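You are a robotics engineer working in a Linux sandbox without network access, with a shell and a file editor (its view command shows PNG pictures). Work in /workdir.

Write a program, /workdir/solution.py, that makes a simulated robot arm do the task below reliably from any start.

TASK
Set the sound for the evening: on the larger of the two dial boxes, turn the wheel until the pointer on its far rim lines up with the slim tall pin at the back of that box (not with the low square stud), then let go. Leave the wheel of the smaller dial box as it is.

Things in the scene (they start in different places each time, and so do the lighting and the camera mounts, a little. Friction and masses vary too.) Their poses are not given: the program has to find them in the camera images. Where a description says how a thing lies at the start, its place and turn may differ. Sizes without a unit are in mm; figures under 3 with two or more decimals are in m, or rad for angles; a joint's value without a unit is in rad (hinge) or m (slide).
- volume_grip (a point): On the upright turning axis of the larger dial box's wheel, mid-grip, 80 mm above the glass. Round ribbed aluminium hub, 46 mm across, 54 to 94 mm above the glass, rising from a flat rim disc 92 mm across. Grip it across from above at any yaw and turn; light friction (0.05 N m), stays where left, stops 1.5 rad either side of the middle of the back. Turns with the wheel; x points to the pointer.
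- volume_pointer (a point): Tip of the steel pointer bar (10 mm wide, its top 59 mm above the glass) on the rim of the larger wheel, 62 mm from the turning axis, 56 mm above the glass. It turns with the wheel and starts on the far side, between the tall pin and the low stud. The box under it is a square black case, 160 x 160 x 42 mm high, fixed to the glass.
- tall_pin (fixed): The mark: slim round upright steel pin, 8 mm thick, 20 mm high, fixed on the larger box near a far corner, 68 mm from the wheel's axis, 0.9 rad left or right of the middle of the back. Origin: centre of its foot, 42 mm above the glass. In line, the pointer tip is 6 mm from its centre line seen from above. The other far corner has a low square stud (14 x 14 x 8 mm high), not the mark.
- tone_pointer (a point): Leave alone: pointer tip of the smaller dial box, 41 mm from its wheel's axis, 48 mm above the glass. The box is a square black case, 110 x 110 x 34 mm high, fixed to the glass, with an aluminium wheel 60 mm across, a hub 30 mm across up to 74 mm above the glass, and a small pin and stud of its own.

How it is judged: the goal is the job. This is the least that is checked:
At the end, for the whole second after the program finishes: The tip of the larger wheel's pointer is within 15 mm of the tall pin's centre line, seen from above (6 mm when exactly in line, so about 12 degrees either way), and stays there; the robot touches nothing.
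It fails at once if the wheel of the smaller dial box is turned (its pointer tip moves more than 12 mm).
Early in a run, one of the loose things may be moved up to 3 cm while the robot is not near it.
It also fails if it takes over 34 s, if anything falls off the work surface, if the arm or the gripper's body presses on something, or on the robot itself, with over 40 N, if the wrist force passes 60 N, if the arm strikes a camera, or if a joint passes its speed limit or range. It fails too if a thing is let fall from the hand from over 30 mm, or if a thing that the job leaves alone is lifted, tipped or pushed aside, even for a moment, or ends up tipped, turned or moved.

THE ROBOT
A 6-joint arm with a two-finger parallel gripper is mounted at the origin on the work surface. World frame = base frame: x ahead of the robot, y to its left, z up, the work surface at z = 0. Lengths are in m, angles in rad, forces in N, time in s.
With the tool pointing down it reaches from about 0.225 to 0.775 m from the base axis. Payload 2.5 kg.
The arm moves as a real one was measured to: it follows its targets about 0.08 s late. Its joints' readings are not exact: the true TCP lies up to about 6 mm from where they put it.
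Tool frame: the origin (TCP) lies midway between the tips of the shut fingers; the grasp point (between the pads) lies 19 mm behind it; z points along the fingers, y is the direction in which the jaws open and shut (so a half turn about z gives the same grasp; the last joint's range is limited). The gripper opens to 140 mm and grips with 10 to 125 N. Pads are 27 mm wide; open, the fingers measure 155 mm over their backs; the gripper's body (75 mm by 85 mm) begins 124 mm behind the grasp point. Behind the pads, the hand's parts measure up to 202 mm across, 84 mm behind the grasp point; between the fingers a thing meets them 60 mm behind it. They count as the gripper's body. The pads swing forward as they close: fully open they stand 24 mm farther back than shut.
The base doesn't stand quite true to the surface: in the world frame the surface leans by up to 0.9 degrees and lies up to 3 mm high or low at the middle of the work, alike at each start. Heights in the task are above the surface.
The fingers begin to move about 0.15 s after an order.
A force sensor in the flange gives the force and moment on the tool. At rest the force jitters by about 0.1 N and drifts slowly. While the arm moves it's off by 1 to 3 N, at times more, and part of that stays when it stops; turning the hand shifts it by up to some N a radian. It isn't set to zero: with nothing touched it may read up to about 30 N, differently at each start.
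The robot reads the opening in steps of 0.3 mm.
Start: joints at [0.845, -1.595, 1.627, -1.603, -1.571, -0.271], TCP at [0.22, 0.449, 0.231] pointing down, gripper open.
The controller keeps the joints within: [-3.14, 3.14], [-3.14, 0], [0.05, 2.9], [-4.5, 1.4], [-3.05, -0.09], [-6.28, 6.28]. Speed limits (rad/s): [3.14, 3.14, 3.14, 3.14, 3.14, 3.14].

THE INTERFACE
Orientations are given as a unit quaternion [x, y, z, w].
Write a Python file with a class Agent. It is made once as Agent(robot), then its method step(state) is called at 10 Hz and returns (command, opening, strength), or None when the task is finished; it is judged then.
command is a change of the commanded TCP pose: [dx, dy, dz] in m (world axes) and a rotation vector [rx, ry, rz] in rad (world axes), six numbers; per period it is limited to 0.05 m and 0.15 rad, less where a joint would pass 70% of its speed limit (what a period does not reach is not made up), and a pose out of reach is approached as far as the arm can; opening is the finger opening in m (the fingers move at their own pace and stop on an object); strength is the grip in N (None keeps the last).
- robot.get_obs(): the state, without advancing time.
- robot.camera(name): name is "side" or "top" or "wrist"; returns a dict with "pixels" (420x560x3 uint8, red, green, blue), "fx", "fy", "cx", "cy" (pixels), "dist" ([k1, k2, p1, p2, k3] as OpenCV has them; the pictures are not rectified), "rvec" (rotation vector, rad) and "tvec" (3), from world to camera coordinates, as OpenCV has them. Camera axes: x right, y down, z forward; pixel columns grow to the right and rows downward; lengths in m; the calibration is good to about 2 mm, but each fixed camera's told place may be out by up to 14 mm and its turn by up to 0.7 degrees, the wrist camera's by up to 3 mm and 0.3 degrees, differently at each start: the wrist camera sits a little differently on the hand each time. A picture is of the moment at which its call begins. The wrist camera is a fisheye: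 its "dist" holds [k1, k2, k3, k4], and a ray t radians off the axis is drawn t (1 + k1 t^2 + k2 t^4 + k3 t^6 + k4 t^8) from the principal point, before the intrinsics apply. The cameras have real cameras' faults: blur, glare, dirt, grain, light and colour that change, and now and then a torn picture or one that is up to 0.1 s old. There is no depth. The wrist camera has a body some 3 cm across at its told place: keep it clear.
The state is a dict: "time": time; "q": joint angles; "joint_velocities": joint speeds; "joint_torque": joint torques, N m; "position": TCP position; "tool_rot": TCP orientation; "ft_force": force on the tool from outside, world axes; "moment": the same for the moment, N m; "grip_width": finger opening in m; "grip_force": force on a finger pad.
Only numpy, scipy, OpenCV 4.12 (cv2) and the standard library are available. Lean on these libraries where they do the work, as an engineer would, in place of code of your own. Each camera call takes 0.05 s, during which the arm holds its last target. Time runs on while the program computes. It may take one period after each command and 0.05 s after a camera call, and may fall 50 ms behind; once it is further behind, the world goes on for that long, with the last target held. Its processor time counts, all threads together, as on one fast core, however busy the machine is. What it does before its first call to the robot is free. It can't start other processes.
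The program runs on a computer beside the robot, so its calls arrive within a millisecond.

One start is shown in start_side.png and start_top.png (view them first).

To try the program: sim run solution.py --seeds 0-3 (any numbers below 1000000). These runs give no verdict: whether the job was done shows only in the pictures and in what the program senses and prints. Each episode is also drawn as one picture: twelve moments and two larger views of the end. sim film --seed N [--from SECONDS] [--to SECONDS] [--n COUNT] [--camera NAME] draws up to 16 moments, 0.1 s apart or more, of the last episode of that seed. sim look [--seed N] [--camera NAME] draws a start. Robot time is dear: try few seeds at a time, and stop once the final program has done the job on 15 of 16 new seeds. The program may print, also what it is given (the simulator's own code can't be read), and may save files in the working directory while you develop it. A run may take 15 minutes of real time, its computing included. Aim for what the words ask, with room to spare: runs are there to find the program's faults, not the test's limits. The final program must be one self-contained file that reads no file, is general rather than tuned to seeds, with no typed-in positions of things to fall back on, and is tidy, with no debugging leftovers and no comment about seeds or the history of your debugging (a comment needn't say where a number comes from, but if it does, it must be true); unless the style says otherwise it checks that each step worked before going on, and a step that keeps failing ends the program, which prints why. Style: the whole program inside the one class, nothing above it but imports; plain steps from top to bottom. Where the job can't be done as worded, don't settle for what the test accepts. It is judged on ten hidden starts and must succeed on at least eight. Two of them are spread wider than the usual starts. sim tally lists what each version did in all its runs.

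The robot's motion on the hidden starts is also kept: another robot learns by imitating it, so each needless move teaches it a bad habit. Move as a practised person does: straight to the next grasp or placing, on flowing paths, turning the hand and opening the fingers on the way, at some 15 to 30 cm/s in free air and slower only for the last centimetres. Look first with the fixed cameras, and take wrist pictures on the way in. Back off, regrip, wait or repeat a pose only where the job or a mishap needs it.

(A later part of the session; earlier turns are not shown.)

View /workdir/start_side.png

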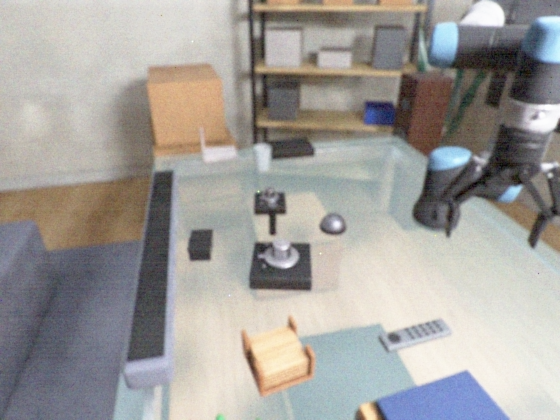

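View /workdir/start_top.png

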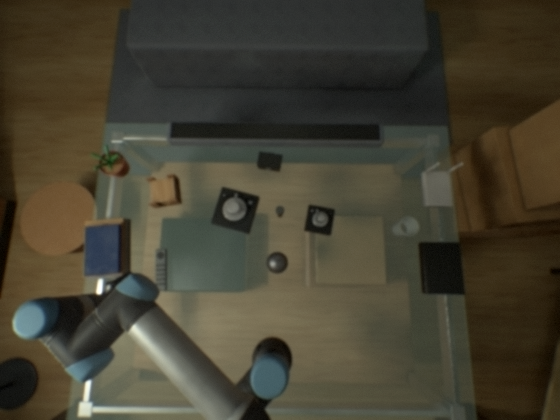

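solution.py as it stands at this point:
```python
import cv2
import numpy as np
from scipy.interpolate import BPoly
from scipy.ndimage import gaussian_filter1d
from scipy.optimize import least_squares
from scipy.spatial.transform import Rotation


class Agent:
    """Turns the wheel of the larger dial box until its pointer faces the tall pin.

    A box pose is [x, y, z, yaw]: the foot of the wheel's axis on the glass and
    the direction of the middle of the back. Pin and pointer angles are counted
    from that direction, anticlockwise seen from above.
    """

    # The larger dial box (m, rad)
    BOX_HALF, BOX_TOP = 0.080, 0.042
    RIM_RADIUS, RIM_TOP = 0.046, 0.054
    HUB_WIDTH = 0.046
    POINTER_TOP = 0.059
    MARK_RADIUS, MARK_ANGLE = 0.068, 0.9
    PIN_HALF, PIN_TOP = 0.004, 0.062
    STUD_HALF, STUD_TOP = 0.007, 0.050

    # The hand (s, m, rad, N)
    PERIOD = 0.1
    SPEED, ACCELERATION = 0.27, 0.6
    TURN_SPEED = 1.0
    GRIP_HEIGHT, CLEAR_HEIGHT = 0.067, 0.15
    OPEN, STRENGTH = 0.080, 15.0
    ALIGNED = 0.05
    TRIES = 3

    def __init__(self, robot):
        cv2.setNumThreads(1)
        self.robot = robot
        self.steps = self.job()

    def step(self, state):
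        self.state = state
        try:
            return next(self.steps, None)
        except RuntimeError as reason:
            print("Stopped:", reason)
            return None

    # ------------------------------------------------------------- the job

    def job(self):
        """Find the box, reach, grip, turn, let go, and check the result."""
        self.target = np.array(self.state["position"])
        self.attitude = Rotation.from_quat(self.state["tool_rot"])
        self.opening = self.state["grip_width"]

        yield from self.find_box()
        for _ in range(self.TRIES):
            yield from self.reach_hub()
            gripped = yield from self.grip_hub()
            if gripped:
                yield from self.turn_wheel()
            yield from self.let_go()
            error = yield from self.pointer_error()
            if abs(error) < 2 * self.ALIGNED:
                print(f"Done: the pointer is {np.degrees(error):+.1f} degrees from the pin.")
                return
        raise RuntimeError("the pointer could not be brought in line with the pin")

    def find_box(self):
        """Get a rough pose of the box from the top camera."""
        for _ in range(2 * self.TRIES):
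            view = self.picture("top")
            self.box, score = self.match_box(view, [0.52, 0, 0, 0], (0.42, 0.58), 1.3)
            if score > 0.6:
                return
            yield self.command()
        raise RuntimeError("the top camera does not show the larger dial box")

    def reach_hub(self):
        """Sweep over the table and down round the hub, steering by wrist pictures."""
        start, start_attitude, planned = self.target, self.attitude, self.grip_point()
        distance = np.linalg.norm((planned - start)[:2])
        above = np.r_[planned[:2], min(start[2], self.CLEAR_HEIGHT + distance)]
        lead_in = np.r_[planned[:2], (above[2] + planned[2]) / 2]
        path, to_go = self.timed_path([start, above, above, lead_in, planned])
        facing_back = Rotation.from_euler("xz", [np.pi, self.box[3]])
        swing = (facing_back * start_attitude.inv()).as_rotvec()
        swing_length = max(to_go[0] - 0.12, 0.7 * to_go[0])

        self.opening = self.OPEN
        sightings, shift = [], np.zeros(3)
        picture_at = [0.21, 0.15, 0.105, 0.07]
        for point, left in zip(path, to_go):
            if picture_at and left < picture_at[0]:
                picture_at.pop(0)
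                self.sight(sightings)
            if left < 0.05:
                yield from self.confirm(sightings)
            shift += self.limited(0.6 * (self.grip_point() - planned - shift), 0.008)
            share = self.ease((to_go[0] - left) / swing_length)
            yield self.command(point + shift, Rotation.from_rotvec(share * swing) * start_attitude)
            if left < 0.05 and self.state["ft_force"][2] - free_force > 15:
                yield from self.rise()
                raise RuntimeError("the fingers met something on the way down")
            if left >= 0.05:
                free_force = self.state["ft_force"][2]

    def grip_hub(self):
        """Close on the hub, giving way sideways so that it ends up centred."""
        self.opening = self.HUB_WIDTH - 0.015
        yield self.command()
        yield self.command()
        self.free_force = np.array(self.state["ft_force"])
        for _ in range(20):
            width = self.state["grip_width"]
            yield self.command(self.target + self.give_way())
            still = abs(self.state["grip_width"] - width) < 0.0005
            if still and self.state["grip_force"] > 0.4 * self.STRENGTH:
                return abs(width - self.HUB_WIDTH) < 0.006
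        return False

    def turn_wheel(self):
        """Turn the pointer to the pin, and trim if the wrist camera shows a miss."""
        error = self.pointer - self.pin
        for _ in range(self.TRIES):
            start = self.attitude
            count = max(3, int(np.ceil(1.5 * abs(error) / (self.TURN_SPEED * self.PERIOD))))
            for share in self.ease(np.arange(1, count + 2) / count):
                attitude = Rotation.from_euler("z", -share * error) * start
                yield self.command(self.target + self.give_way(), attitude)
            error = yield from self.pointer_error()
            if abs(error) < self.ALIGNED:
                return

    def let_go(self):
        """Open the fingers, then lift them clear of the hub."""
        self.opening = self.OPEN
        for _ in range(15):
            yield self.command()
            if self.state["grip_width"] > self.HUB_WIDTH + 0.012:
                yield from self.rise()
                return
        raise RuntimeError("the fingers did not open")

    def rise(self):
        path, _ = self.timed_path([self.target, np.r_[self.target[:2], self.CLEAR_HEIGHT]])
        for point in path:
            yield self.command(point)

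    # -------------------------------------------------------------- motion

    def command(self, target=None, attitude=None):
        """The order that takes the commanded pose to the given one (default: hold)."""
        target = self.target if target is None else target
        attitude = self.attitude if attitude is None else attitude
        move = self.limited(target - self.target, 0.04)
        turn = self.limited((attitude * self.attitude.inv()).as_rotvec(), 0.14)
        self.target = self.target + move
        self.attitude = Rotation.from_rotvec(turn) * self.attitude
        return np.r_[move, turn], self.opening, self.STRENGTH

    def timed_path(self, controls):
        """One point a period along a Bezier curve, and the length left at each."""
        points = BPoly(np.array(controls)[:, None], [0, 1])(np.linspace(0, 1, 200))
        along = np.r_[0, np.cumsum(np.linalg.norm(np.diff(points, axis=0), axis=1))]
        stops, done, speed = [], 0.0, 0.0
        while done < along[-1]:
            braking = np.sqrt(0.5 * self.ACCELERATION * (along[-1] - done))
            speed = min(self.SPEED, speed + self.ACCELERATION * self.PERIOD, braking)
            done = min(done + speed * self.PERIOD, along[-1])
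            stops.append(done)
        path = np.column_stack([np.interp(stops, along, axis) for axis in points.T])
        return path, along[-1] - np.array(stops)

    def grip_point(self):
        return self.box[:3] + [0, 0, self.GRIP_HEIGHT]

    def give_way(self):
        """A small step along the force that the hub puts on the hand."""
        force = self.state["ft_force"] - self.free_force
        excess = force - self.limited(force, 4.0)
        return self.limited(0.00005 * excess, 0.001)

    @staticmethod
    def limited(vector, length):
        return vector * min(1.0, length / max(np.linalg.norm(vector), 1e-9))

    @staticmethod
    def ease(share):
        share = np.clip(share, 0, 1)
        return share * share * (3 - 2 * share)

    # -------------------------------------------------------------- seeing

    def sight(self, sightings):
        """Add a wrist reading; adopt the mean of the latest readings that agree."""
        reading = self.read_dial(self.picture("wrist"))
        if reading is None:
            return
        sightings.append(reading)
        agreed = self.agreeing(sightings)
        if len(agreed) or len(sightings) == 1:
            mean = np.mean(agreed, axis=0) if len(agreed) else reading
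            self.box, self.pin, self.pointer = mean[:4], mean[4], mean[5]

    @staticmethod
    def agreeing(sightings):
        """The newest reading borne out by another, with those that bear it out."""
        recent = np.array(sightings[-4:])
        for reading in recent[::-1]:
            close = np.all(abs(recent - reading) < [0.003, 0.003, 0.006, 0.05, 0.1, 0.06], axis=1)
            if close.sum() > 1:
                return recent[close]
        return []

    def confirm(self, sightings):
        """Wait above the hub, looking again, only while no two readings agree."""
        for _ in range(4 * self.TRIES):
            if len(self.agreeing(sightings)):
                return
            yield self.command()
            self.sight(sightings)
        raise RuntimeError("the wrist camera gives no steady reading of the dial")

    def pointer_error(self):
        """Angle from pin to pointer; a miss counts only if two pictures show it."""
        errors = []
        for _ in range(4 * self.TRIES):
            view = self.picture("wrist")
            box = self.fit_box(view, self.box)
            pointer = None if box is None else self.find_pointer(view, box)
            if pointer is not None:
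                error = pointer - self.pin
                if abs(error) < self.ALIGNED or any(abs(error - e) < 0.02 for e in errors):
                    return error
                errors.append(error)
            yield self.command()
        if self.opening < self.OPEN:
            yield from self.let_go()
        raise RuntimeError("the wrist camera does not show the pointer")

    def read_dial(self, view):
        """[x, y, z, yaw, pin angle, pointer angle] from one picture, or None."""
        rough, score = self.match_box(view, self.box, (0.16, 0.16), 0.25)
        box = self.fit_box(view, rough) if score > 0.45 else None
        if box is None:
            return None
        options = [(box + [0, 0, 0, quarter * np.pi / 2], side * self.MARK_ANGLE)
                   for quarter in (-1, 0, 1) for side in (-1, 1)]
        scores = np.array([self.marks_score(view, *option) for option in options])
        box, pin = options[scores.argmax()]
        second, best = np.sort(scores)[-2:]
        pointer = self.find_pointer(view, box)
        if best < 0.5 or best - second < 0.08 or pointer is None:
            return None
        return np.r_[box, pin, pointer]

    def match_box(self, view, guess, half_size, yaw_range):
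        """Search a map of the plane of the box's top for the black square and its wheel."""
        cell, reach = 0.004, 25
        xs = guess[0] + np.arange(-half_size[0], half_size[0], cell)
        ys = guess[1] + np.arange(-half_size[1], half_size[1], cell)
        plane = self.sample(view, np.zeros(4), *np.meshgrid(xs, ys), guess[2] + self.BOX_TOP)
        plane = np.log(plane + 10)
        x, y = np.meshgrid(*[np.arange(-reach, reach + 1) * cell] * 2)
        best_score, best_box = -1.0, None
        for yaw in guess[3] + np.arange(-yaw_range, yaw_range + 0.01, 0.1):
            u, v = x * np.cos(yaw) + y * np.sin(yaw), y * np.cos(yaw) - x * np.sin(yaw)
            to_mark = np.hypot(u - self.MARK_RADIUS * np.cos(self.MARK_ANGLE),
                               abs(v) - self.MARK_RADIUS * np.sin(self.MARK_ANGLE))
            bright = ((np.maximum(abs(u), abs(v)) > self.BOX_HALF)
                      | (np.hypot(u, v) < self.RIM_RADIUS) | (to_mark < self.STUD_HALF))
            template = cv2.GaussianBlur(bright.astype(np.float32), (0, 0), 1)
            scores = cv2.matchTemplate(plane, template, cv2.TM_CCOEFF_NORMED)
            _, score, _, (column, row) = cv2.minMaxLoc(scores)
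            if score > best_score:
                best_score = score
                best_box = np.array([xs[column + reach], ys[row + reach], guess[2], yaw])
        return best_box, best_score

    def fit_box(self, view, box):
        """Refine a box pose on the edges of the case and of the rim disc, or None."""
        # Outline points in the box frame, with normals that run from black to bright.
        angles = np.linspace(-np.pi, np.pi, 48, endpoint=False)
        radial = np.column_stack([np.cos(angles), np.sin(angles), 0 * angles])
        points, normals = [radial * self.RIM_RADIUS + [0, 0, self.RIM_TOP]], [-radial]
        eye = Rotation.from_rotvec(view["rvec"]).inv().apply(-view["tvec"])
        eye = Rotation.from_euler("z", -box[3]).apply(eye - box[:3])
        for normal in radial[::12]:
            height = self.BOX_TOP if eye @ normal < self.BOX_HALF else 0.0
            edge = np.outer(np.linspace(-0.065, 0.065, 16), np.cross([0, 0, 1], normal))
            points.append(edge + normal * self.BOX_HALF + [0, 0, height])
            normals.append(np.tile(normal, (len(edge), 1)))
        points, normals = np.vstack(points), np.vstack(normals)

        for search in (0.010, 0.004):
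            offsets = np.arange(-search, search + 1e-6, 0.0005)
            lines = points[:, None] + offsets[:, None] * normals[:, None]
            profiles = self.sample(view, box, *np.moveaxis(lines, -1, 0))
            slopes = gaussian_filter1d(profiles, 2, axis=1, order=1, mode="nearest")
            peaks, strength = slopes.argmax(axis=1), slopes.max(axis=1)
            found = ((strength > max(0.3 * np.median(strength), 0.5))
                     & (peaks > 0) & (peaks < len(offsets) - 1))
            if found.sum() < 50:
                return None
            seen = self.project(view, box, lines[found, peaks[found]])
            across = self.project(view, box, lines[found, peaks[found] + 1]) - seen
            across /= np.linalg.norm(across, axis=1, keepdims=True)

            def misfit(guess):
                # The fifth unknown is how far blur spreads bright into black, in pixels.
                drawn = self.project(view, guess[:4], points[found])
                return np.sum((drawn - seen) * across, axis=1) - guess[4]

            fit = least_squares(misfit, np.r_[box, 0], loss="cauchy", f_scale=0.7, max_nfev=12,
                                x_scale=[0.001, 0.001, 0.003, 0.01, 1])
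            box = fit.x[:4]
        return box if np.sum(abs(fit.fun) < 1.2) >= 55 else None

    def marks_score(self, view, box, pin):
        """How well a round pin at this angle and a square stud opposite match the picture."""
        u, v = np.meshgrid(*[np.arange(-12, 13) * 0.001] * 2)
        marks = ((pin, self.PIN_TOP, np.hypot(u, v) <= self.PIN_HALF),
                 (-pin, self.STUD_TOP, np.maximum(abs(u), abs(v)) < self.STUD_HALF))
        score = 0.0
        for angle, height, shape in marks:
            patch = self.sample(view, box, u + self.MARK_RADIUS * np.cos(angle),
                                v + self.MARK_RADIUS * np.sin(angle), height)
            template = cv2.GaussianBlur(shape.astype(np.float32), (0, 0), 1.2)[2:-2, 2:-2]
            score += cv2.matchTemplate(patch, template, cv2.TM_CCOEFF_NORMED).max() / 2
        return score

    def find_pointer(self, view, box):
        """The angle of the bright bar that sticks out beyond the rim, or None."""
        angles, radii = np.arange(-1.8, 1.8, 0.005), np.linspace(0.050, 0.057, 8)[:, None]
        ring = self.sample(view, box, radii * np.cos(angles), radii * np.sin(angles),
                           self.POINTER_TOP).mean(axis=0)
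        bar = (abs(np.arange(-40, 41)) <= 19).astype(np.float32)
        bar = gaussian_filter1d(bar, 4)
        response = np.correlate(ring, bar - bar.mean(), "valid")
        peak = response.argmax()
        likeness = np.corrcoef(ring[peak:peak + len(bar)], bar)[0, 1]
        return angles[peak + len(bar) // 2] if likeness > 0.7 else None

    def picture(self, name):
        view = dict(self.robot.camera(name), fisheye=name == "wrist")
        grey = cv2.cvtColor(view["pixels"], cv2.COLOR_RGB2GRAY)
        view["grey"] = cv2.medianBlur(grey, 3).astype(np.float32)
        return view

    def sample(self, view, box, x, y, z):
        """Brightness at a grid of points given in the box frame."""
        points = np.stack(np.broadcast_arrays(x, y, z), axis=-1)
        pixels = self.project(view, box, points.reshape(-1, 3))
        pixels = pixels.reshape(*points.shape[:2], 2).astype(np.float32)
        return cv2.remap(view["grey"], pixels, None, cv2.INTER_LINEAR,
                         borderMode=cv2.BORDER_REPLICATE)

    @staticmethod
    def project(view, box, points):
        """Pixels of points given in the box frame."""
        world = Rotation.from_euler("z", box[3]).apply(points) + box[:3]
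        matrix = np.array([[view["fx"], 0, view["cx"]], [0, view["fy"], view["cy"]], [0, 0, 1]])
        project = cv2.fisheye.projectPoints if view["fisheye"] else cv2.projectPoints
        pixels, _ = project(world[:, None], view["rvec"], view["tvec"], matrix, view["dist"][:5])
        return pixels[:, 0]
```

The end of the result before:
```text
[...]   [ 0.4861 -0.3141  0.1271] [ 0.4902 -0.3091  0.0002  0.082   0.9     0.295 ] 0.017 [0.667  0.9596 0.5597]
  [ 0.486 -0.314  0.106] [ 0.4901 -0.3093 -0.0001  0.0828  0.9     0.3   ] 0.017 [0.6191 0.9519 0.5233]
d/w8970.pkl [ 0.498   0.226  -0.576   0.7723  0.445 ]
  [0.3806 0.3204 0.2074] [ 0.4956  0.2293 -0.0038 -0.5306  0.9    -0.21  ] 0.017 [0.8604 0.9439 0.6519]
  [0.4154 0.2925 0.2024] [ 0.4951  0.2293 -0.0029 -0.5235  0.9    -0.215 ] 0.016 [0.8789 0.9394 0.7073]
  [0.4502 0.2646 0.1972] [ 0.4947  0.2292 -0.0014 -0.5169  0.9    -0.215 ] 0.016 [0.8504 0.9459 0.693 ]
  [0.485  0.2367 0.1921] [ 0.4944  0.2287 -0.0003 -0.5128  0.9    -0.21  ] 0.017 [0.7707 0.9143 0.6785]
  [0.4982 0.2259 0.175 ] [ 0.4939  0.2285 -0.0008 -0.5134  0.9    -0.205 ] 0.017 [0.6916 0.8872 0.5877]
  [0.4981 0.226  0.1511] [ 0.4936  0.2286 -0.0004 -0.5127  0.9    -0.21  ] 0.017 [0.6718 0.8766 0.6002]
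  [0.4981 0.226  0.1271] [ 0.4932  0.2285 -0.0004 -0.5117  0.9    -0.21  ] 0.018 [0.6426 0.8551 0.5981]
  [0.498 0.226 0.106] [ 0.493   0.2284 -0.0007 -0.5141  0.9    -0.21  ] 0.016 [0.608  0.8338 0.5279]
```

```bash
cd /workdir; cat > dbg_tail.py <<'E'

import pickle
Base=Agent
class Agent(Base):
    def __init__(s,r):
        super().__init__(r); s.log=[]; s.pics=[]
    def picture(s,n):
        v=super().picture(n); s.pics.append((s.state['time'],n,{k:x for k,x in v.items() if k!='grey'},getattr(s,'box',None))); return v
    def read_dial(s,v):
        o=super().read_dial(v); print('read',round(s.state['time'],2),None if o is None else np.round(o,4)); return o
    def pointer_error(s):
        e=yield from super().pointer_error(); print('err',round(s.state['time'],2),round(e,3)); return e
    def step(s,st):
        o=super().step(st); s.log.append((st,o,s.target.copy()))
        if o is None:
            n=int(abs(s.log[0][0]['ft_force'][0])*1000); print('id',n)
            pickle.dump((s.log,s.pics),open('/workdir/d/r%d.pkl'%n,'wb'))
        return o
E
cat > lg.py <<'E'
import pickle,sys,numpy as np
from scipy.spatial.transform import Rotation as R
np.set_printoptions(precision=1,suppress=True,linewidth=170)
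log,p=pickle.load(open('d/r%s.pkl'%sys.argv[1],'rb'));f0=log[0][0]['ft_force'];q=log[0][0]
for st,o,t in log:
    r=R.from_quat(st['tool_rot']);dt=max(st['time']-q['time'],1e-3)
    print('%.2f'%st['time'],st['position']*1e3,'v%3.0f'%(np.linalg.norm(st['position']-q['position'])/dt*1e3),'yaw %.3f'%r.as_euler('xyz')[2],'F',st['ft_force']-f0,'w %.1f gf %.1f'%(st['grip_width']*1e3,st['grip_force']));q=st
E
cat solution.py dbg_tail.py > dbg.py; sim run dbg.py --seeds 0-2; python3 lg.py 8970
```

```text
seed 0: ran (7.85 s)
  peaks (forces smoothed over 0.04 s; joint_speed as a share of its limit): {'wrist_N': 13.03, 'joint_speed': 0.33}
  printed:
    read 1.15 [ 0.4956  0.2293 -0.0034 -0.5277  0.9    -0.215 ]
    read 1.5 [ 0.4948  0.2291 -0.0013 -0.5165  0.9    -0.22  ]
    read 1.75 [ 0.4942  0.2289 -0.001  -0.5154  0.9    -0.21  ]
    read 2.0 [ 4.943e-01  2.281e-01  3.000e-04 -5.110e-01  9.000e-01 -2.150e-01]
    err 5.15 0.02
    err 6.5 0.02
    Done: the pointer is +1.1 degrees from the pin.
    id 8970
seed 1: ran (8.55 s)
  peaks (forces smoothed over 0.04 s; joint_speed as a share of its limit): {'wrist_N': 5.18, 'joint_speed': 0.31}
  printed:
    read 2.25 [ 0.5681 -0.1545 -0.0058  0.1648 -0.9    -0.05  ]
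    read 2.6 [ 5.670e-01 -1.531e-01  5.000e-04  1.730e-01 -9.000e-01 -4.000e-02]
    read 2.85 [ 0.5641 -0.1532 -0.0041  0.1743 -0.9    -0.04  ]
    read 3.1 [ 0.5646 -0.1532 -0.0021  0.1694 -0.9    -0.02  ]
    err 5.85 -0.0
    err 7.2 0.005
    Done: the pointer is +0.3 degrees from the pin.
    id 2416
seed 2: ran (7.95 s)
  peaks (forces smoothed over 0.04 s; joint_speed as a share of its limit): {'wrist_N': 4.67, 'joint_speed': 0.31}
  printed:
    read 1.45 [ 0.5212  0.1314 -0.0035 -0.6843 -0.9     0.055 ]
    read 1.8 [ 0.5203  0.1322 -0.0033 -0.6782 -0.9     0.06  ]
    read 2.05 [ 0.5198  0.1321 -0.0028 -0.6762 -0.9     0.075 ]
    read 2.3 [ 0.5198  0.1318 -0.0017 -0.6743 -0.9     0.075 ]
    err 5.25 0.005
    err 6.6 0.005
    Done: the pointer is +0.3 degrees from the pin.
    id 673
seed 0 drawn, picture: /workdir/pics/film_23_0.png
seed 1 drawn, picture: /workdir/pics/film_23_1.png
seed 2 drawn, picture: /workdir/pics/film_23_2.png
3 run
0.00 [219.6 449.2 231.2] v  0 yaw 1.116 F [0. 0. 0.] w 140.1 gf 0.0
0.15 [221.1 448.  231.2] v 13 yaw 1.116 F [-1.   1.   0.1] w 140.1 gf 0.0
0.25 [227.  443.4 231.2] v 75 yaw 1.115 F [-0.4  0.9 -0.8] w 130.1 gf 0.0
0.35 [237.6 435.1 231.2] v134 yaw 1.102 F [-0.8  2.8  0.9] w 105.1 gf 0.0
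0.45 [252.9 423.1 231.2] v195 yaw 1.062 F [-0.4  0.7  0.7] w 81.5 gf 0.0
0.55 [272.3 408.  231.2] v245 yaw 0.982 F [-0.1  1.3 -2.1] w 80.1 gf 0.0
0.65 [293.3 391.4 231.1] v268 yaw 0.862 F [0.3 1.9 0.2] w 80.1 gf 0.0
0.75 [314.5 374.7 230.9] v270 yaw 0.725 F [-0.8 -1.6  0.9] w 80.1 gf 0.0
0.85 [335.7 358.  230.6] v270 yaw 0.585 F [ 3.  -2.5  0.2] w 80.1 gf 0.0
0.95 [356.9 341.2 230. ] v270 yaw 0.445 F [ 1.8 -2.6 -1.2] w 80.1 gf 0.0
1.05 [378.1 324.5 229.2] v270 yaw 0.305 F [ 3.4 -1.8 -0.1] w 80.1 gf 0.0
1.15 [399.3 307.8 227.8] v270 yaw 0.165 F [ 4.5 -2.8 -0.2] w 80.1 gf 0.0
1.30 [420.6 290.5 224.8] v185 yaw 0.016 F [ 1.1 -2.6  0.2] w 80.1 gf 0.0
1.40 [437.4 276.3 219.8] v225 yaw -0.116 F [ 3.9 -1.9 -0.7] w 80.1 gf 0.0
1.50 [455.  262.  213.1] v236 yaw -0.255 F [ 4.6 -3.3  0.1] w 80.1 gf 0.0
1.65 [471.6 248.5 203.2] v157 yaw -0.401 F [ 4.1 -3.9  1.6] w 80.1 gf 0.0
1.75 [482.5 239.8 190.2] v190 yaw -0.484 F [ 4.3 -5.5 -0.4] w 80.1 gf 0.0
1.90 [490.  233.6 172.5] v135 yaw -0.500 F [ 4.7 -6.9  1.6] w 80.1 gf 0.0
2.00 [492.7 231.2 156.2] v166 yaw -0.500 F [ 4.  -6.8 -0.2] w 80.1 gf 0.0
2.15 [494.2 229.9 139.1] v115 yaw -0.500 F [ 3.6 -5.6  0.7] w 80.1 gf 0.0
2.25 [494.5 229.3 125.4] v138 yaw -0.500 F [ 4.3 -6.8  0.9] w 80.1 gf 0.0
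2.35 [494.6 229.  112.1] v133 yaw -0.500 F [ 4.5 -7.1 -1. ] w 80.1 gf 0.0
2.45 [494.7 229.  100.4] v117 yaw -0.500 F [ 4.  -5.8 -0.3] w 80.1 gf 0.0
2.55 [494.7 228.9  90.2] v102 yaw -0.500 F [ 4.3 -6.7 -0.1] w 80.1 gf 0.0
2.65 [494.7 228.9  81.7] v 85 yaw -0.500 F [ 4.7 -6.8 -0.3] w 80.1 gf 0.0
2.75 [494.7 228.9  74.8] v 69 yaw -0.500 F [ 4.2 -6.3 -0.6] w 80.1 gf 0.0
2.85 [494.7 228.9  69.7] v 51 yaw -0.500 F [ 4.1 -7.6  0.1] w 80.1 gf 0.0
2.95 [494.6 228.8  66.6] v 31 yaw -0.500 F [ 4.8 -6.3  0.2] w 80.1 gf 0.0
3.05 [494.7 228.8  65.7] v  9 yaw -0.500 F [ 4.9 -6.4 -0.3] w 80.1 gf 0.0
3.15 [494.7 228.9  65.7] v  1 yaw -0.500 F [ 5.1 -6.4 -0.9] w 70.1 gf 0.0
3.25 [494.7 228.7  65.7] v  2 yaw -0.500 F [-10.6 -26.   24.3] w 45.6 gf 12.7
3.35 [494.3 228.1  66. ] v  8 yaw -0.500 F [  1.5 -11.    1.3] w 45.3 gf 14.7
3.45 [494.2 228.   66.1] v  2 yaw -0.497 F [ 5.7 -8.1 -5.7] w 45.3 gf 15.3
3.55 [494.2 228.   66.1] v  0 yaw -0.479 F [ 6.2 -7.6 -6. ] w 45.3 gf 15.4
3.65 [494.2 227.9  66.1] v  0 yaw -0.444 F [ 5.6 -7.5 -5. ] w 45.3 gf 15.4
3.75 [494.2 227.9  66. ] v  0 yaw -0.391 F [ 5.5 -7.1 -4.6] w 45.3 gf 15.4
3.85 [494.2 227.9  66. ] v  1 yaw -0.324 F [ 5.7 -7.6 -2.9] w 45.3 gf 15.4
3.95 [494.2 227.8  66. ] v  0 yaw -0.245 F [ 5.2 -6.4 -3.7] w 45.3 gf 15.3
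4.05 [494.2 227.8  66. ] v  0 yaw -0.158 F [ 5.  -6.2 -2.4] w 45.3 gf 15.4
4.15 [494.2 227.8  66.1] v  1 yaw -0.064 F [ 4.6 -6.2 -1.9] w 45.3 gf 15.3
4.25 [494.2 227.7  66.1] v  0 yaw 0.033 F [ 4.6 -6.6 -0.1] w 45.3 gf 15.4
4.35 [494.2 227.7  66.2] v  0 yaw 0.130 F [ 3.4 -6.6 -2.2] w 45.3 gf 15.3
4.45 [494.2 227.7  66.2] v  1 yaw 0.226 F [ 3.5 -5.  -0.5] w 45.3 gf 15.4
4.55 [494.3 227.7  66.3] v  1 yaw 0.317 F [ 3.1 -4.1 -0.6] w 45.3 gf 15.4
4.65 [494.3 227.6  66.3] v  0 yaw 0.400 F [ 2.3 -4.9  0.5] w 45.3 gf 15.5
4.75 [494.3 227.6  66.3] v  0 yaw 0.473 F [ 1.5 -5.7  0.7] w 45.3 gf 15.4
4.85 [494.3 227.6  66.3] v  1 yaw 0.533 F [ 1.5 -5.3  0.2] w 45.3 gf 15.5
4.95 [494.3 227.6  66.3] v  0 yaw 0.578 F [ 1.2 -4.1  0.4] w 45.3 gf 15.5
5.05 [494.3 227.6  66.3] v  0 yaw 0.604 F [ 1.  -4.7  1. ] w 45.3 gf 15.5
5.15 [494.3 227.6  66.4] v  0 yaw 0.613 F [ 0.6 -4.7  0.4] w 45.3 gf 15.5
5.30 [494.3 227.6  66.3] v  0 yaw 0.615 F [ 1.1 -4.6  0.6] w 45.3 gf 15.5
5.40 [494.2 228.1  66.3] v  5 yaw 0.615 F [ 2.  -0.7 -0.3] w 55.0 gf 0.0
5.50 [494.2 228.3  66.3] v  2 yaw 0.615 F [ 2.  -1.5 -0. ] w 78.7 gf 0.0
5.60 [494.  228.2  68.1] v 18 yaw 0.615 F [ 1.7 -0.8 -0.7] w 80.1 gf 0.0
5.70 [494.  228.2  75.5] v 74 yaw 0.615 F [ 2.4 -1.4 -1.3] w 80.1 gf 0.0
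5.80 [494.1 228.2  87.8] v123 yaw 0.615 F [ 2.4 -1.  -0.8] w 80.1 gf 0.0
5.90 [494.3 228.3 101.3] v136 yaw 0.615 F [ 1.7 -2.8  0.6] w 80.1 gf 0.0
6.00 [494.3 228.3 113.4] v121 yaw 0.615 F [ 3.4  0.  -0.2] w 80.1 gf 0.0
6.10 [494.3 228.3 123.9] v105 yaw 0.615 F [ 2.5 -0.  -0.2] w 80.1 gf 0.0
6.20 [494.3 228.3 132.7] v 88 yaw 0.615 F [ 2.6 -1.3 -0.1] w 80.1 gf 0.0
6.30 [494.3 228.3 139.9] v 72 yaw 0.615 F [ 1.4 -1.3 -0.3] w 80.1 gf 0.0
6.40 [494.3 228.3 145.3] v 54 yaw 0.615 F [ 2.1 -1.3 -0.7] w 80.1 gf 0.0
6.50 [494.3 228.3 148.8] v 35 yaw 0.615 F [ 1.6 -1.1 -0.2] w 80.1 gf 0.0
```

View /workdir/pics/film_23_0.png

```bash
cd /workdir; cat > ends.py <<'E'
import pickle,sys,cv2,numpy as np
T=[]
for n in sys.argv[1:]:
    log,p=pickle.load(open('d/r%s.pkl'%n,'rb'))
    for k in (-2,-1): T.append(p[k][2]['pixels'][20:340,120:440,::-1])
while len(T)%6: T.append(T[0]*0)
cv2.imwrite('E.png',np.vstack([np.hstack(T[i:i+6]) for i in range(0,len(T),6)]))
E
python3 ends.py 8970 2416 673
```

View /workdir/E.png

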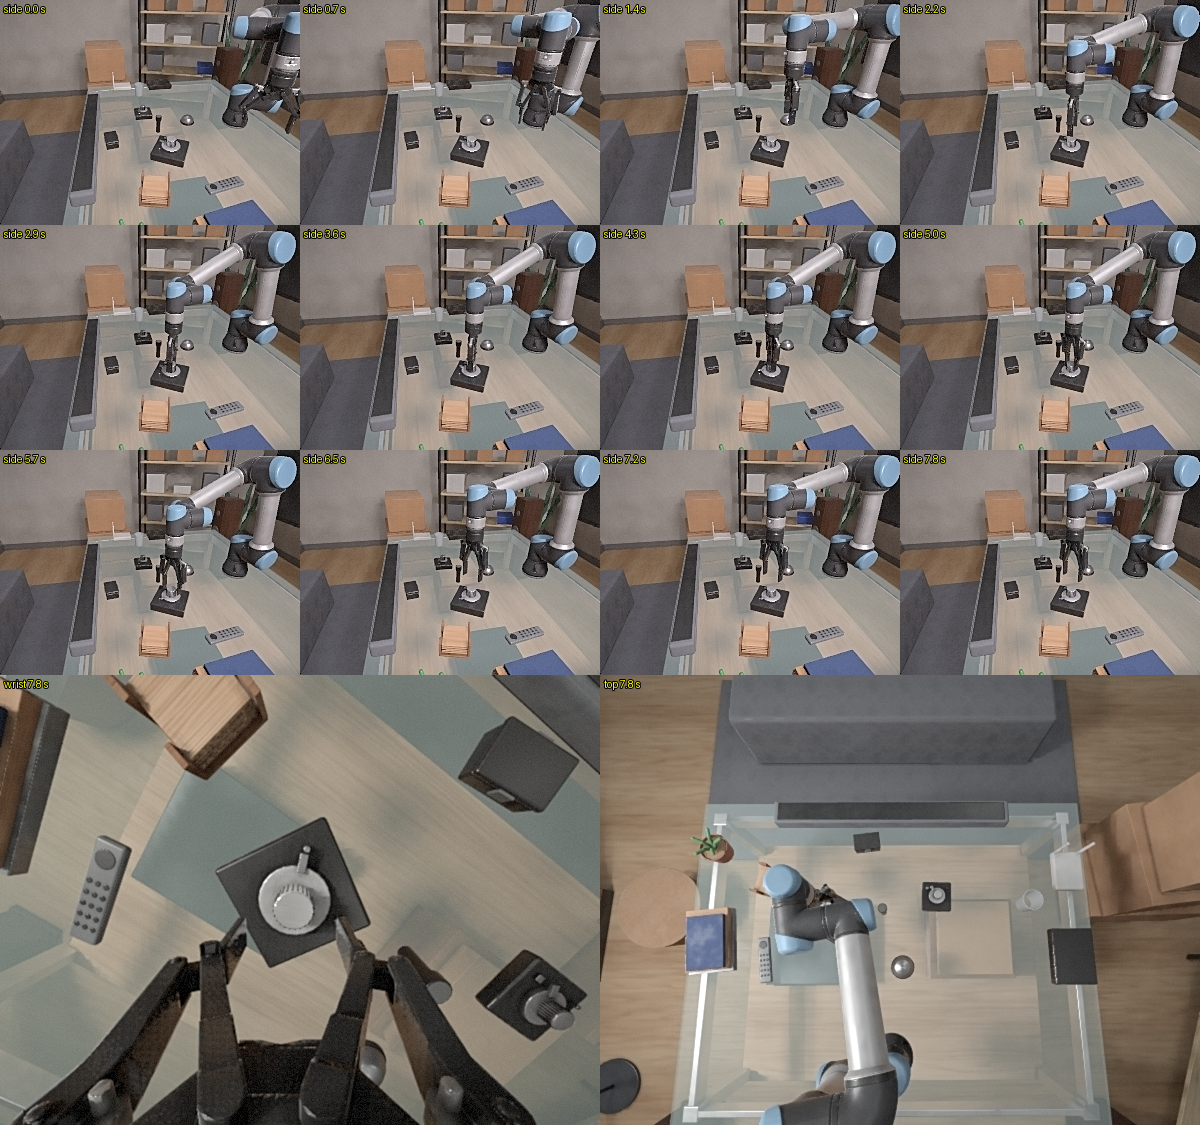

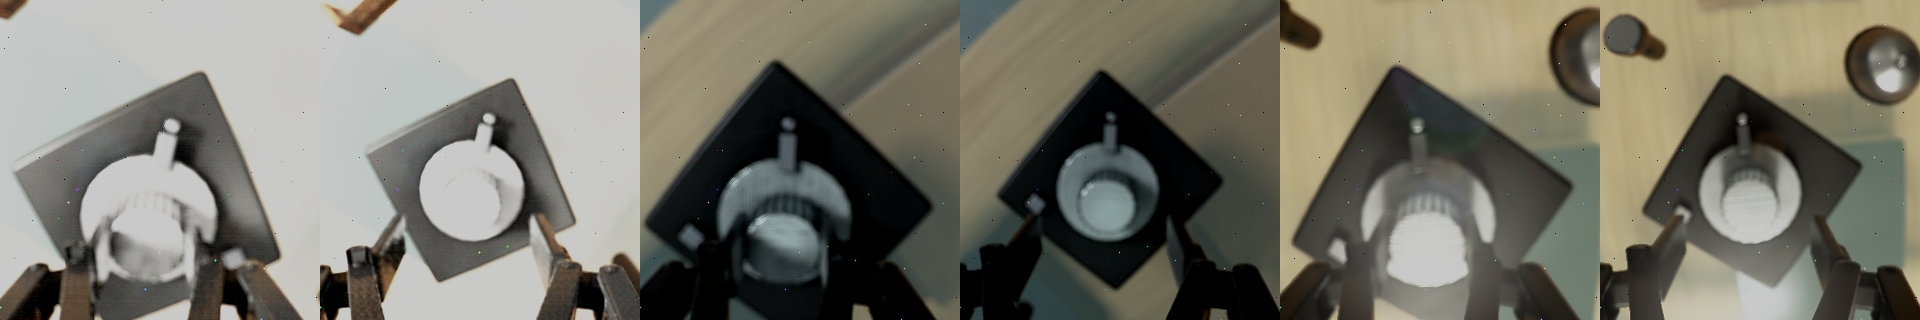

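```bash
cd /workdir; cp solution.py v1.py; python3 - <<'E'
s=open('solution.py').read()
a=s.index('        yield from self.find_box()'); b=s.index('    # -------------------------------------------------------------- motion')
s=s[:a]+'''        yield from self.find_box()
        yield from self.reach_hub()
        for attempt in range(self.TRIES):
            if attempt:
                yield from self.lower()
            if (yield from self.grip_hub()):
                yield from self.turn_wheel()
            yield from self.let_go()
            if not (yield from self.see_pointer()):
                raise RuntimeError("the wrist camera does not show the pointer")
            miss = self.pointer - self.pin
            if abs(miss) < 2 * self.ALIGNED:
                print(f"Done: the pointer is {np.degrees(miss):+.1f} degrees from the pin.")
                return
        raise RuntimeError("the hub could not be gripped and turned to the pin")

    def find_box(self):
        """Get a rough pose of the box from the top camera, searching all the arm can reach."""
        for _ in range(2 * self.TRIES):
            self.box, score = self.match_box(self.picture("top"), (0.1, 0.92), (-0.7, 0.7), 0, 1.0)
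            if score > 0.58:
                return
            yield self.command()
        raise RuntimeError("the top camera does not show the larger dial box")

    def reach_hub(self):
        """Sweep over the table and down round the hub, steering by wrist pictures.

        The hand turns on the way so that its camera looks down on the back of the box.
        """
        start, start_yaw, planned = self.target, self.attitude.as_euler("xyz")[2], self.box
        end = self.box[:3] + [0, 0, self.GRIP_HEIGHT]
        above = np.r_[end[:2], start[2]]
        path, to_go = self.timed_path([start, above, above, (above + end) / 2, end])

        self.opening = self.OPEN
        sightings, shift = [], np.zeros(4)
        picture_at = [0.20, 0.13, 0.085]
        for point, left in zip(path, to_go):
            if picture_at and left < picture_at[0]:
                picture_at.pop(0)
                self.sight(sightings)
            if left > 0.055:
                self.free_force = np.array(self.state["ft_force"])
            else:
                yield from self.confirm(sightings)
                yield from self.check_way_down()
            most = np.array([0.008, 0.008, 0.004, 0.12])
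            shift += np.clip(0.6 * (self.box - planned - shift), -most, most)
            share = self.ease((to_go[0] - left) / (to_go[0] - 0.07))
            yaw = start_yaw + share * (planned[3] - start_yaw) + shift[3]
            yield self.command(point + shift[:3], Rotation.from_euler("xz", [np.pi, yaw]))

    def grip_hub(self):
        """Close gently, giving way so that the hub ends up centred; true if it is held."""
        for index in range(20):
            self.opening = max(self.HUB_WIDTH + 0.008 - 0.004 * index, self.HUB_WIDTH - 0.016)
            if index <= 2:
                self.free_force = np.array(self.state["ft_force"])
            width = self.state["grip_width"]
            yield self.command(self.target + self.give_way())
            still = abs(self.state["grip_width"] - width) < 0.0005
            if still and self.state["grip_force"] > 0.5 * self.STRENGTH:
                if abs(width - self.HUB_WIDTH) < 0.004:
                    return True
        return False

    def turn_wheel(self):
        """Turn the pointer to the pin, and trim if the wrist camera shows a miss."""
        for _ in range(self.TRIES):
            start, angle = self.attitude, self.pin - self.pointer
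            count = max(3, int(np.ceil(1.5 * abs(angle) / (self.TURN_SPEED * self.PERIOD))))
            for share in self.ease(np.arange(1, count + 2) / count):
                attitude = Rotation.from_euler("z", share * angle) * start
                yield self.command(self.target + self.give_way(), attitude)
            seen = yield from self.see_pointer()
            if not seen or abs(self.pointer - self.pin) < self.ALIGNED:
                return

    def let_go(self):
        """Open the fingers, then lift them clear of the hub."""
        self.opening = self.OPEN
        for _ in range(15):
            yield self.command()
            if self.state["grip_width"] > self.HUB_WIDTH + 0.006:
                yield from self.rise()
                return
        raise RuntimeError("the fingers did not open")

    def rise(self):
        path, _ = self.timed_path([self.target, np.r_[self.target[:2], self.CLEAR_HEIGHT]])
        for point in path:
            yield self.command(point)

    def lower(self):
        """Go back down round the hub for another try."""
        self.free_force = np.array(self.state["ft_force"])
        path, _ = self.timed_path([self.target, self.box[:3] + [0, 0, self.GRIP_HEIGHT]])
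        for point in path:
            yield from self.check_way_down()
            yield self.command(point)

    def check_way_down(self):
        if self.state["ft_force"][2] - self.free_force[2] > 18:
            yield from self.rise()
            raise RuntimeError("the fingers met something on the way down")

'''+s[b:]
s=s.replace('''    def grip_point(self):
        return self.box[:3] + [0, 0, self.GRIP_HEIGHT]

''','')
a=s.index('    def pointer_error'); b=s.index('        box = self.fit_box(view, rough)')
s=s[:a]+'''    def see_pointer(self):
        """Update the pointer's angle, true if seen; a miss counts only if seen twice."""
        earlier = []
        for _ in range(2 * self.TRIES):
            view = self.picture("wrist")
            box = self.fit_box(view, self.box)
            pointer = None if box is None else self.find_pointer(view, box)
            if pointer is not None:
                repeated = any(abs(pointer - angle) < 0.02 for angle in earlier)
                if repeated or abs(pointer - self.pin) < self.ALIGNED:
                    self.box, self.pointer = box, pointer
                    return True
                earlier.append(pointer)
            yield self.command()
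        return False

    def read_dial(self, view):
        """[x, y, z, yaw, pin angle, pointer angle] from one picture, or None."""
        x, y, _, yaw = self.box
        rough, score = self.match_box(view, (x - 0.16, x + 0.16), (y - 0.16, y + 0.16), yaw, 0.2)
'''+s[b:]
s=s.replace('''    def match_box(self, view, guess, half_size, yaw_range):''','''    def match_box(self, view, x_range, y_range, mid_yaw, yaw_range):''')
s=s.replace('''        xs = guess[0] + np.arange(-half_size[0], half_size[0], cell)
        ys = guess[1] + np.arange(-half_size[1], half_size[1], cell)
        plane = self.sample(view, np.zeros(4), *np.meshgrid(xs, ys), guess[2] + self.BOX_TOP)
''','''        xs, ys = np.arange(*x_range, cell), np.arange(*y_range, cell)
        plane = self.sample(view, np.zeros(4), *np.meshgrid(xs, ys), self.BOX_TOP)
''').replace("guess[3] + np.arange(-yaw","mid_yaw + np.arange(-yaw").replace("ys[row + reach], guess[2], yaw","ys[row + reach], 0, yaw")
s=s.replace('''"""The newest reading borne out by another, with those that bear it out."""''','''"""The newest pair of readings that agree, or none."""''').replace("return recent[close]","return recent[close][-2:]")
s=s.replace("adopt the mean of the latest readings that agree","adopt the mean of the newest pair that agree")
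s=s.replace("0.067, 0.15","0.067, 0.14")
open('solution.py','w').write(s)
t=open('dbg_tail.py').read()
t=t.replace("def pointer_error","def see_pointer").replace("super().pointer_error(); print('err',round(s.state['time'],2),round(e,3))","super().see_pointer(); print('err',round(s.state['time'],2),e,round(s.pointer-s.pin,3))")
open('dbg_tail.py','w').write(t)
E
cat > stress_tail.py <<'E'
B2=Agent
class Agent(B2):
    n=0
    def read_dial(s,v):
        o=super().read_dial(v)
        return None if o is None else o+[0.004,-0.004,0,0,0,0]
    def turn_wheel(s):
        s.n+=1
        if s.n==1: s.pin-=0.3
        yield from super().turn_wheel()
        if s.n==1: s.pin+=0.3
E
cat solution.py dbg_tail.py > dbg.py; cat dbg.py stress_tail.py > stress.py; sim run stress.py --seeds 4-5;  python3 lg.py 3716 | sed -n 30,75p
```

```text
seed 4: ran (11.85 s)
  peaks (forces smoothed over 0.04 s; joint_speed as a share of its limit): {'wrist_N': 18.17, 'joint_speed': 0.31}
  printed:
    read 1.85 [ 0.6585  0.1081 -0.0023 -0.0935 -0.9    -0.1   ]
    read 2.2 [ 0.6574  0.1068 -0.0025 -0.092  -0.9    -0.08  ]
    read 2.55 [ 0.6568  0.1061 -0.0021 -0.0898 -0.9    -0.08  ]
    err 5.9 True 0.01
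    err 7.2 True -0.305
    err 9.35 True 0.005
    err 10.5 True 0.005
    Done: the pointer is +0.3 degrees from the pin.
    id 20235
seed 5: ran (12.05 s)
  peaks (forces smoothed over 0.04 s; joint_speed as a share of its limit): {'wrist_N': 20.54, 'joint_speed': 0.27}
  printed:
    read 2.75 [ 0.4957 -0.2946 -0.0037 -0.6091  0.9     0.21  ]
    read 3.1 [ 0.4923 -0.2945 -0.0037 -0.61    0.9     0.24  ]
    read 3.35 [ 0.4914 -0.2945 -0.0044 -0.6099  0.9     0.25  ]
    err 5.7 True -0.03
    err 7.1 True -0.35
    err 9.45 True 0.01
    err 10.7 True 0.01
    Done: the pointer is +0.6 degrees from the pin.
    id 3716
seed 4 drawn, picture: /workdir/pics/film_25_4.png
seed 5 drawn, picture: /workdir/pics/film_25_5.png
2 run
3.00 [ 469.5 -226.9  205.3] v313 yaw -0.524 F [ 4.  -4.   0.8] w 80.1 gf 0.0
3.10 [ 480.6 -250.7  196.6] v278 yaw -0.556 F [ 2.6 -2.2  1.1] w 80.1 gf 0.0
3.25 [ 489.1 -270.8  185.1] v164 yaw -0.581 F [ 2.  -0.3  3.3] w 80.1 gf 0.0
3.35 [ 494.  -283.3  171.9] v188 yaw -0.595 F [ 3.9 -2.   1.7] w 80.1 gf 0.0
3.50 [ 496.6 -292.1  154.9] v129 yaw -0.605 F [ 2.9 -2.3  0.8] w 80.1 gf 0.0
3.60 [ 496.2 -295.6  139.6] v157 yaw -0.609 F [ 2.3 -1.  -0.1] w 80.1 gf 0.0
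3.70 [ 496.  -297.4  124.5] v153 yaw -0.610 F [ 3.7 -1.4  0.1] w 80.1 gf 0.0
3.80 [ 495.9 -298.1  110.9] v136 yaw -0.610 F [ 3.6 -2.9 -0.2] w 80.1 gf 0.0
3.90 [ 495.9 -298.4   99. ] v119 yaw -0.610 F [ 3.5 -1.2 -1.3] w 80.1 gf 0.0
4.00 [ 495.9 -298.5   88.6] v104 yaw -0.610 F [ 4.3 -2.2 -0.1] w 80.1 gf 0.0
4.10 [ 495.8 -298.5   79.8] v 88 yaw -0.610 F [ 2.9 -2.1  0.7] w 80.1 gf 0.0
4.20 [ 495.8 -298.4   72.8] v 71 yaw -0.610 F [ 2.7 -2.4  0.3] w 80.1 gf 0.0
4.30 [ 495.8 -298.5   67.4] v 53 yaw -0.610 F [ 2.2 -2.2  0.8] w 80.1 gf 0.0
4.40 [ 495.8 -298.4   64.1] v 34 yaw -0.610 F [ 4.1 -2.2  1. ] w 80.1 gf 0.0
4.50 [ 495.8 -298.4   63. ] v 11 yaw -0.610 F [ 3.6 -1.5  0.8] w 80.1 gf 0.0
4.60 [ 495.8 -298.5   62.9] v  1 yaw -0.610 F [ 3.5 -2.   1. ] w 70.1 gf 0.0
4.70 [ 496.5 -297.9   63.1] v  9 yaw -0.610 F [7.6 7.2 5.7] w 50.6 gf 4.5
4.80 [ 497.5 -296.5   63.5] v 17 yaw -0.609 F [13.  13.2  7.5] w 46.4 gf 9.0
4.90 [ 497.8 -296.1   63.6] v  6 yaw -0.608 F [13.1 11.   5.6] w 45.3 gf 15.0
5.00 [ 497.9 -295.9   63.7] v  2 yaw -0.609 F [11.7  7.2  2.6] w 45.3 gf 14.8
5.10 [ 498.  -295.8   63.7] v  2 yaw -0.600 F [11.3  6.4  1.2] w 45.3 gf 14.8
5.20 [ 498.2 -295.6   63.7] v  3 yaw -0.563 F [10.9  6.2  2. ] w 45.3 gf 14.9
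5.30 [ 498.5 -295.1   63.7] v  5 yaw -0.494 F [12.1  7.6  0.4] w 45.3 gf 15.0
5.40 [ 498.8 -294.5   63.7] v  7 yaw -0.410 F [11.9 11.2  2.1] w 45.3 gf 15.2
5.50 [ 499.1 -293.9   63.7] v  7 yaw -0.331 F [11.  12.5  3.7] w 45.3 gf 15.4
5.60 [ 499.3 -293.4   63.7] v  5 yaw -0.277 F [11.1 11.3  2.1] w 45.3 gf 15.3
5.70 [ 499.4 -293.2   63.7] v  3 yaw -0.257 F [9.7 8.9 1. ] w 45.3 gf 15.1
5.85 [ 499.4 -293.1   63.7] v  1 yaw -0.254 F [8.9 7.5 1.2] w 45.3 gf 15.1
5.95 [ 498.9 -293.9   63.7] v 10 yaw -0.254 F [ 2.8 -1.5  0.5] w 55.3 gf 0.0
6.05 [ 498.5 -294.2   65.5] v 19 yaw -0.255 F [ 4.4 -1.7 -0.9] w 78.7 gf 0.0
6.15 [ 498.5 -294.3   72.9] v 74 yaw -0.255 F [ 2.8 -1.1 -0.8] w 80.1 gf 0.0
6.25 [ 498.6 -294.4   85. ] v121 yaw -0.255 F [ 2.6 -1.2 -1.1] w 80.1 gf 0.0
6.35 [ 498.7 -294.5   97.7] v128 yaw -0.255 F [ 3.6 -2.1 -0.8] w 80.1 gf 0.0
6.45 [ 498.7 -294.5  109. ] v113 yaw -0.255 F [ 3.4 -1.5 -0.8] w 80.1 gf 0.0
6.55 [ 498.7 -294.5  118.6] v 96 yaw -0.255 F [ 2.5 -1.9 -0.5] w 80.1 gf 0.0
6.65 [ 498.7 -294.5  126.6] v 80 yaw -0.255 F [ 4.4 -1.6  0.7] w 80.1 gf 0.0
6.75 [ 498.7 -294.5  132.9] v 63 yaw -0.255 F [ 3.5 -2.4  0.3] w 80.1 gf 0.0
6.85 [ 498.7 -294.5  137.4] v 45 yaw -0.255 F [ 3.5 -0.9 -1.3] w 80.1 gf 0.0
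6.95 [ 498.7 -294.5  139.8] v 24 yaw -0.255 F [ 3.4 -0.6 -0.5] w 80.1 gf 0.0
7.10 [ 498.7 -294.4  140. ] v  2 yaw -0.255 F [ 3.  -1.1 -0.7] w 80.1 gf 0.0
7.25 [ 498.6 -294.5  138.2] v 12 yaw -0.255 F [ 2.9 -2.2  1.2] w 80.1 gf 0.0
7.35 [ 498.2 -294.4  130.9] v 74 yaw -0.255 F [ 3.1 -1.2  1.1] w 80.1 gf 0.0
7.45 [ 497.2 -293.9  118.7] v122 yaw -0.255 F [ 2.5 -2.5  0.5] w 80.1 gf 0.0
7.55 [ 496.2 -293.5  105.9] v129 yaw -0.255 F [ 2.  -1.7  0.4] w 80.1 gf 0.0
7.65 [ 495.4 -293.1   94.5] v114 yaw -0.255 F [ 3.2 -1.6  0. ] w 80.1 gf 0.0
7.75 [ 494.7 -292.9   84.7] v 98 yaw -0.255 F [ 2.9 -1.  -0.1] w 80.1 gf 0.0
```

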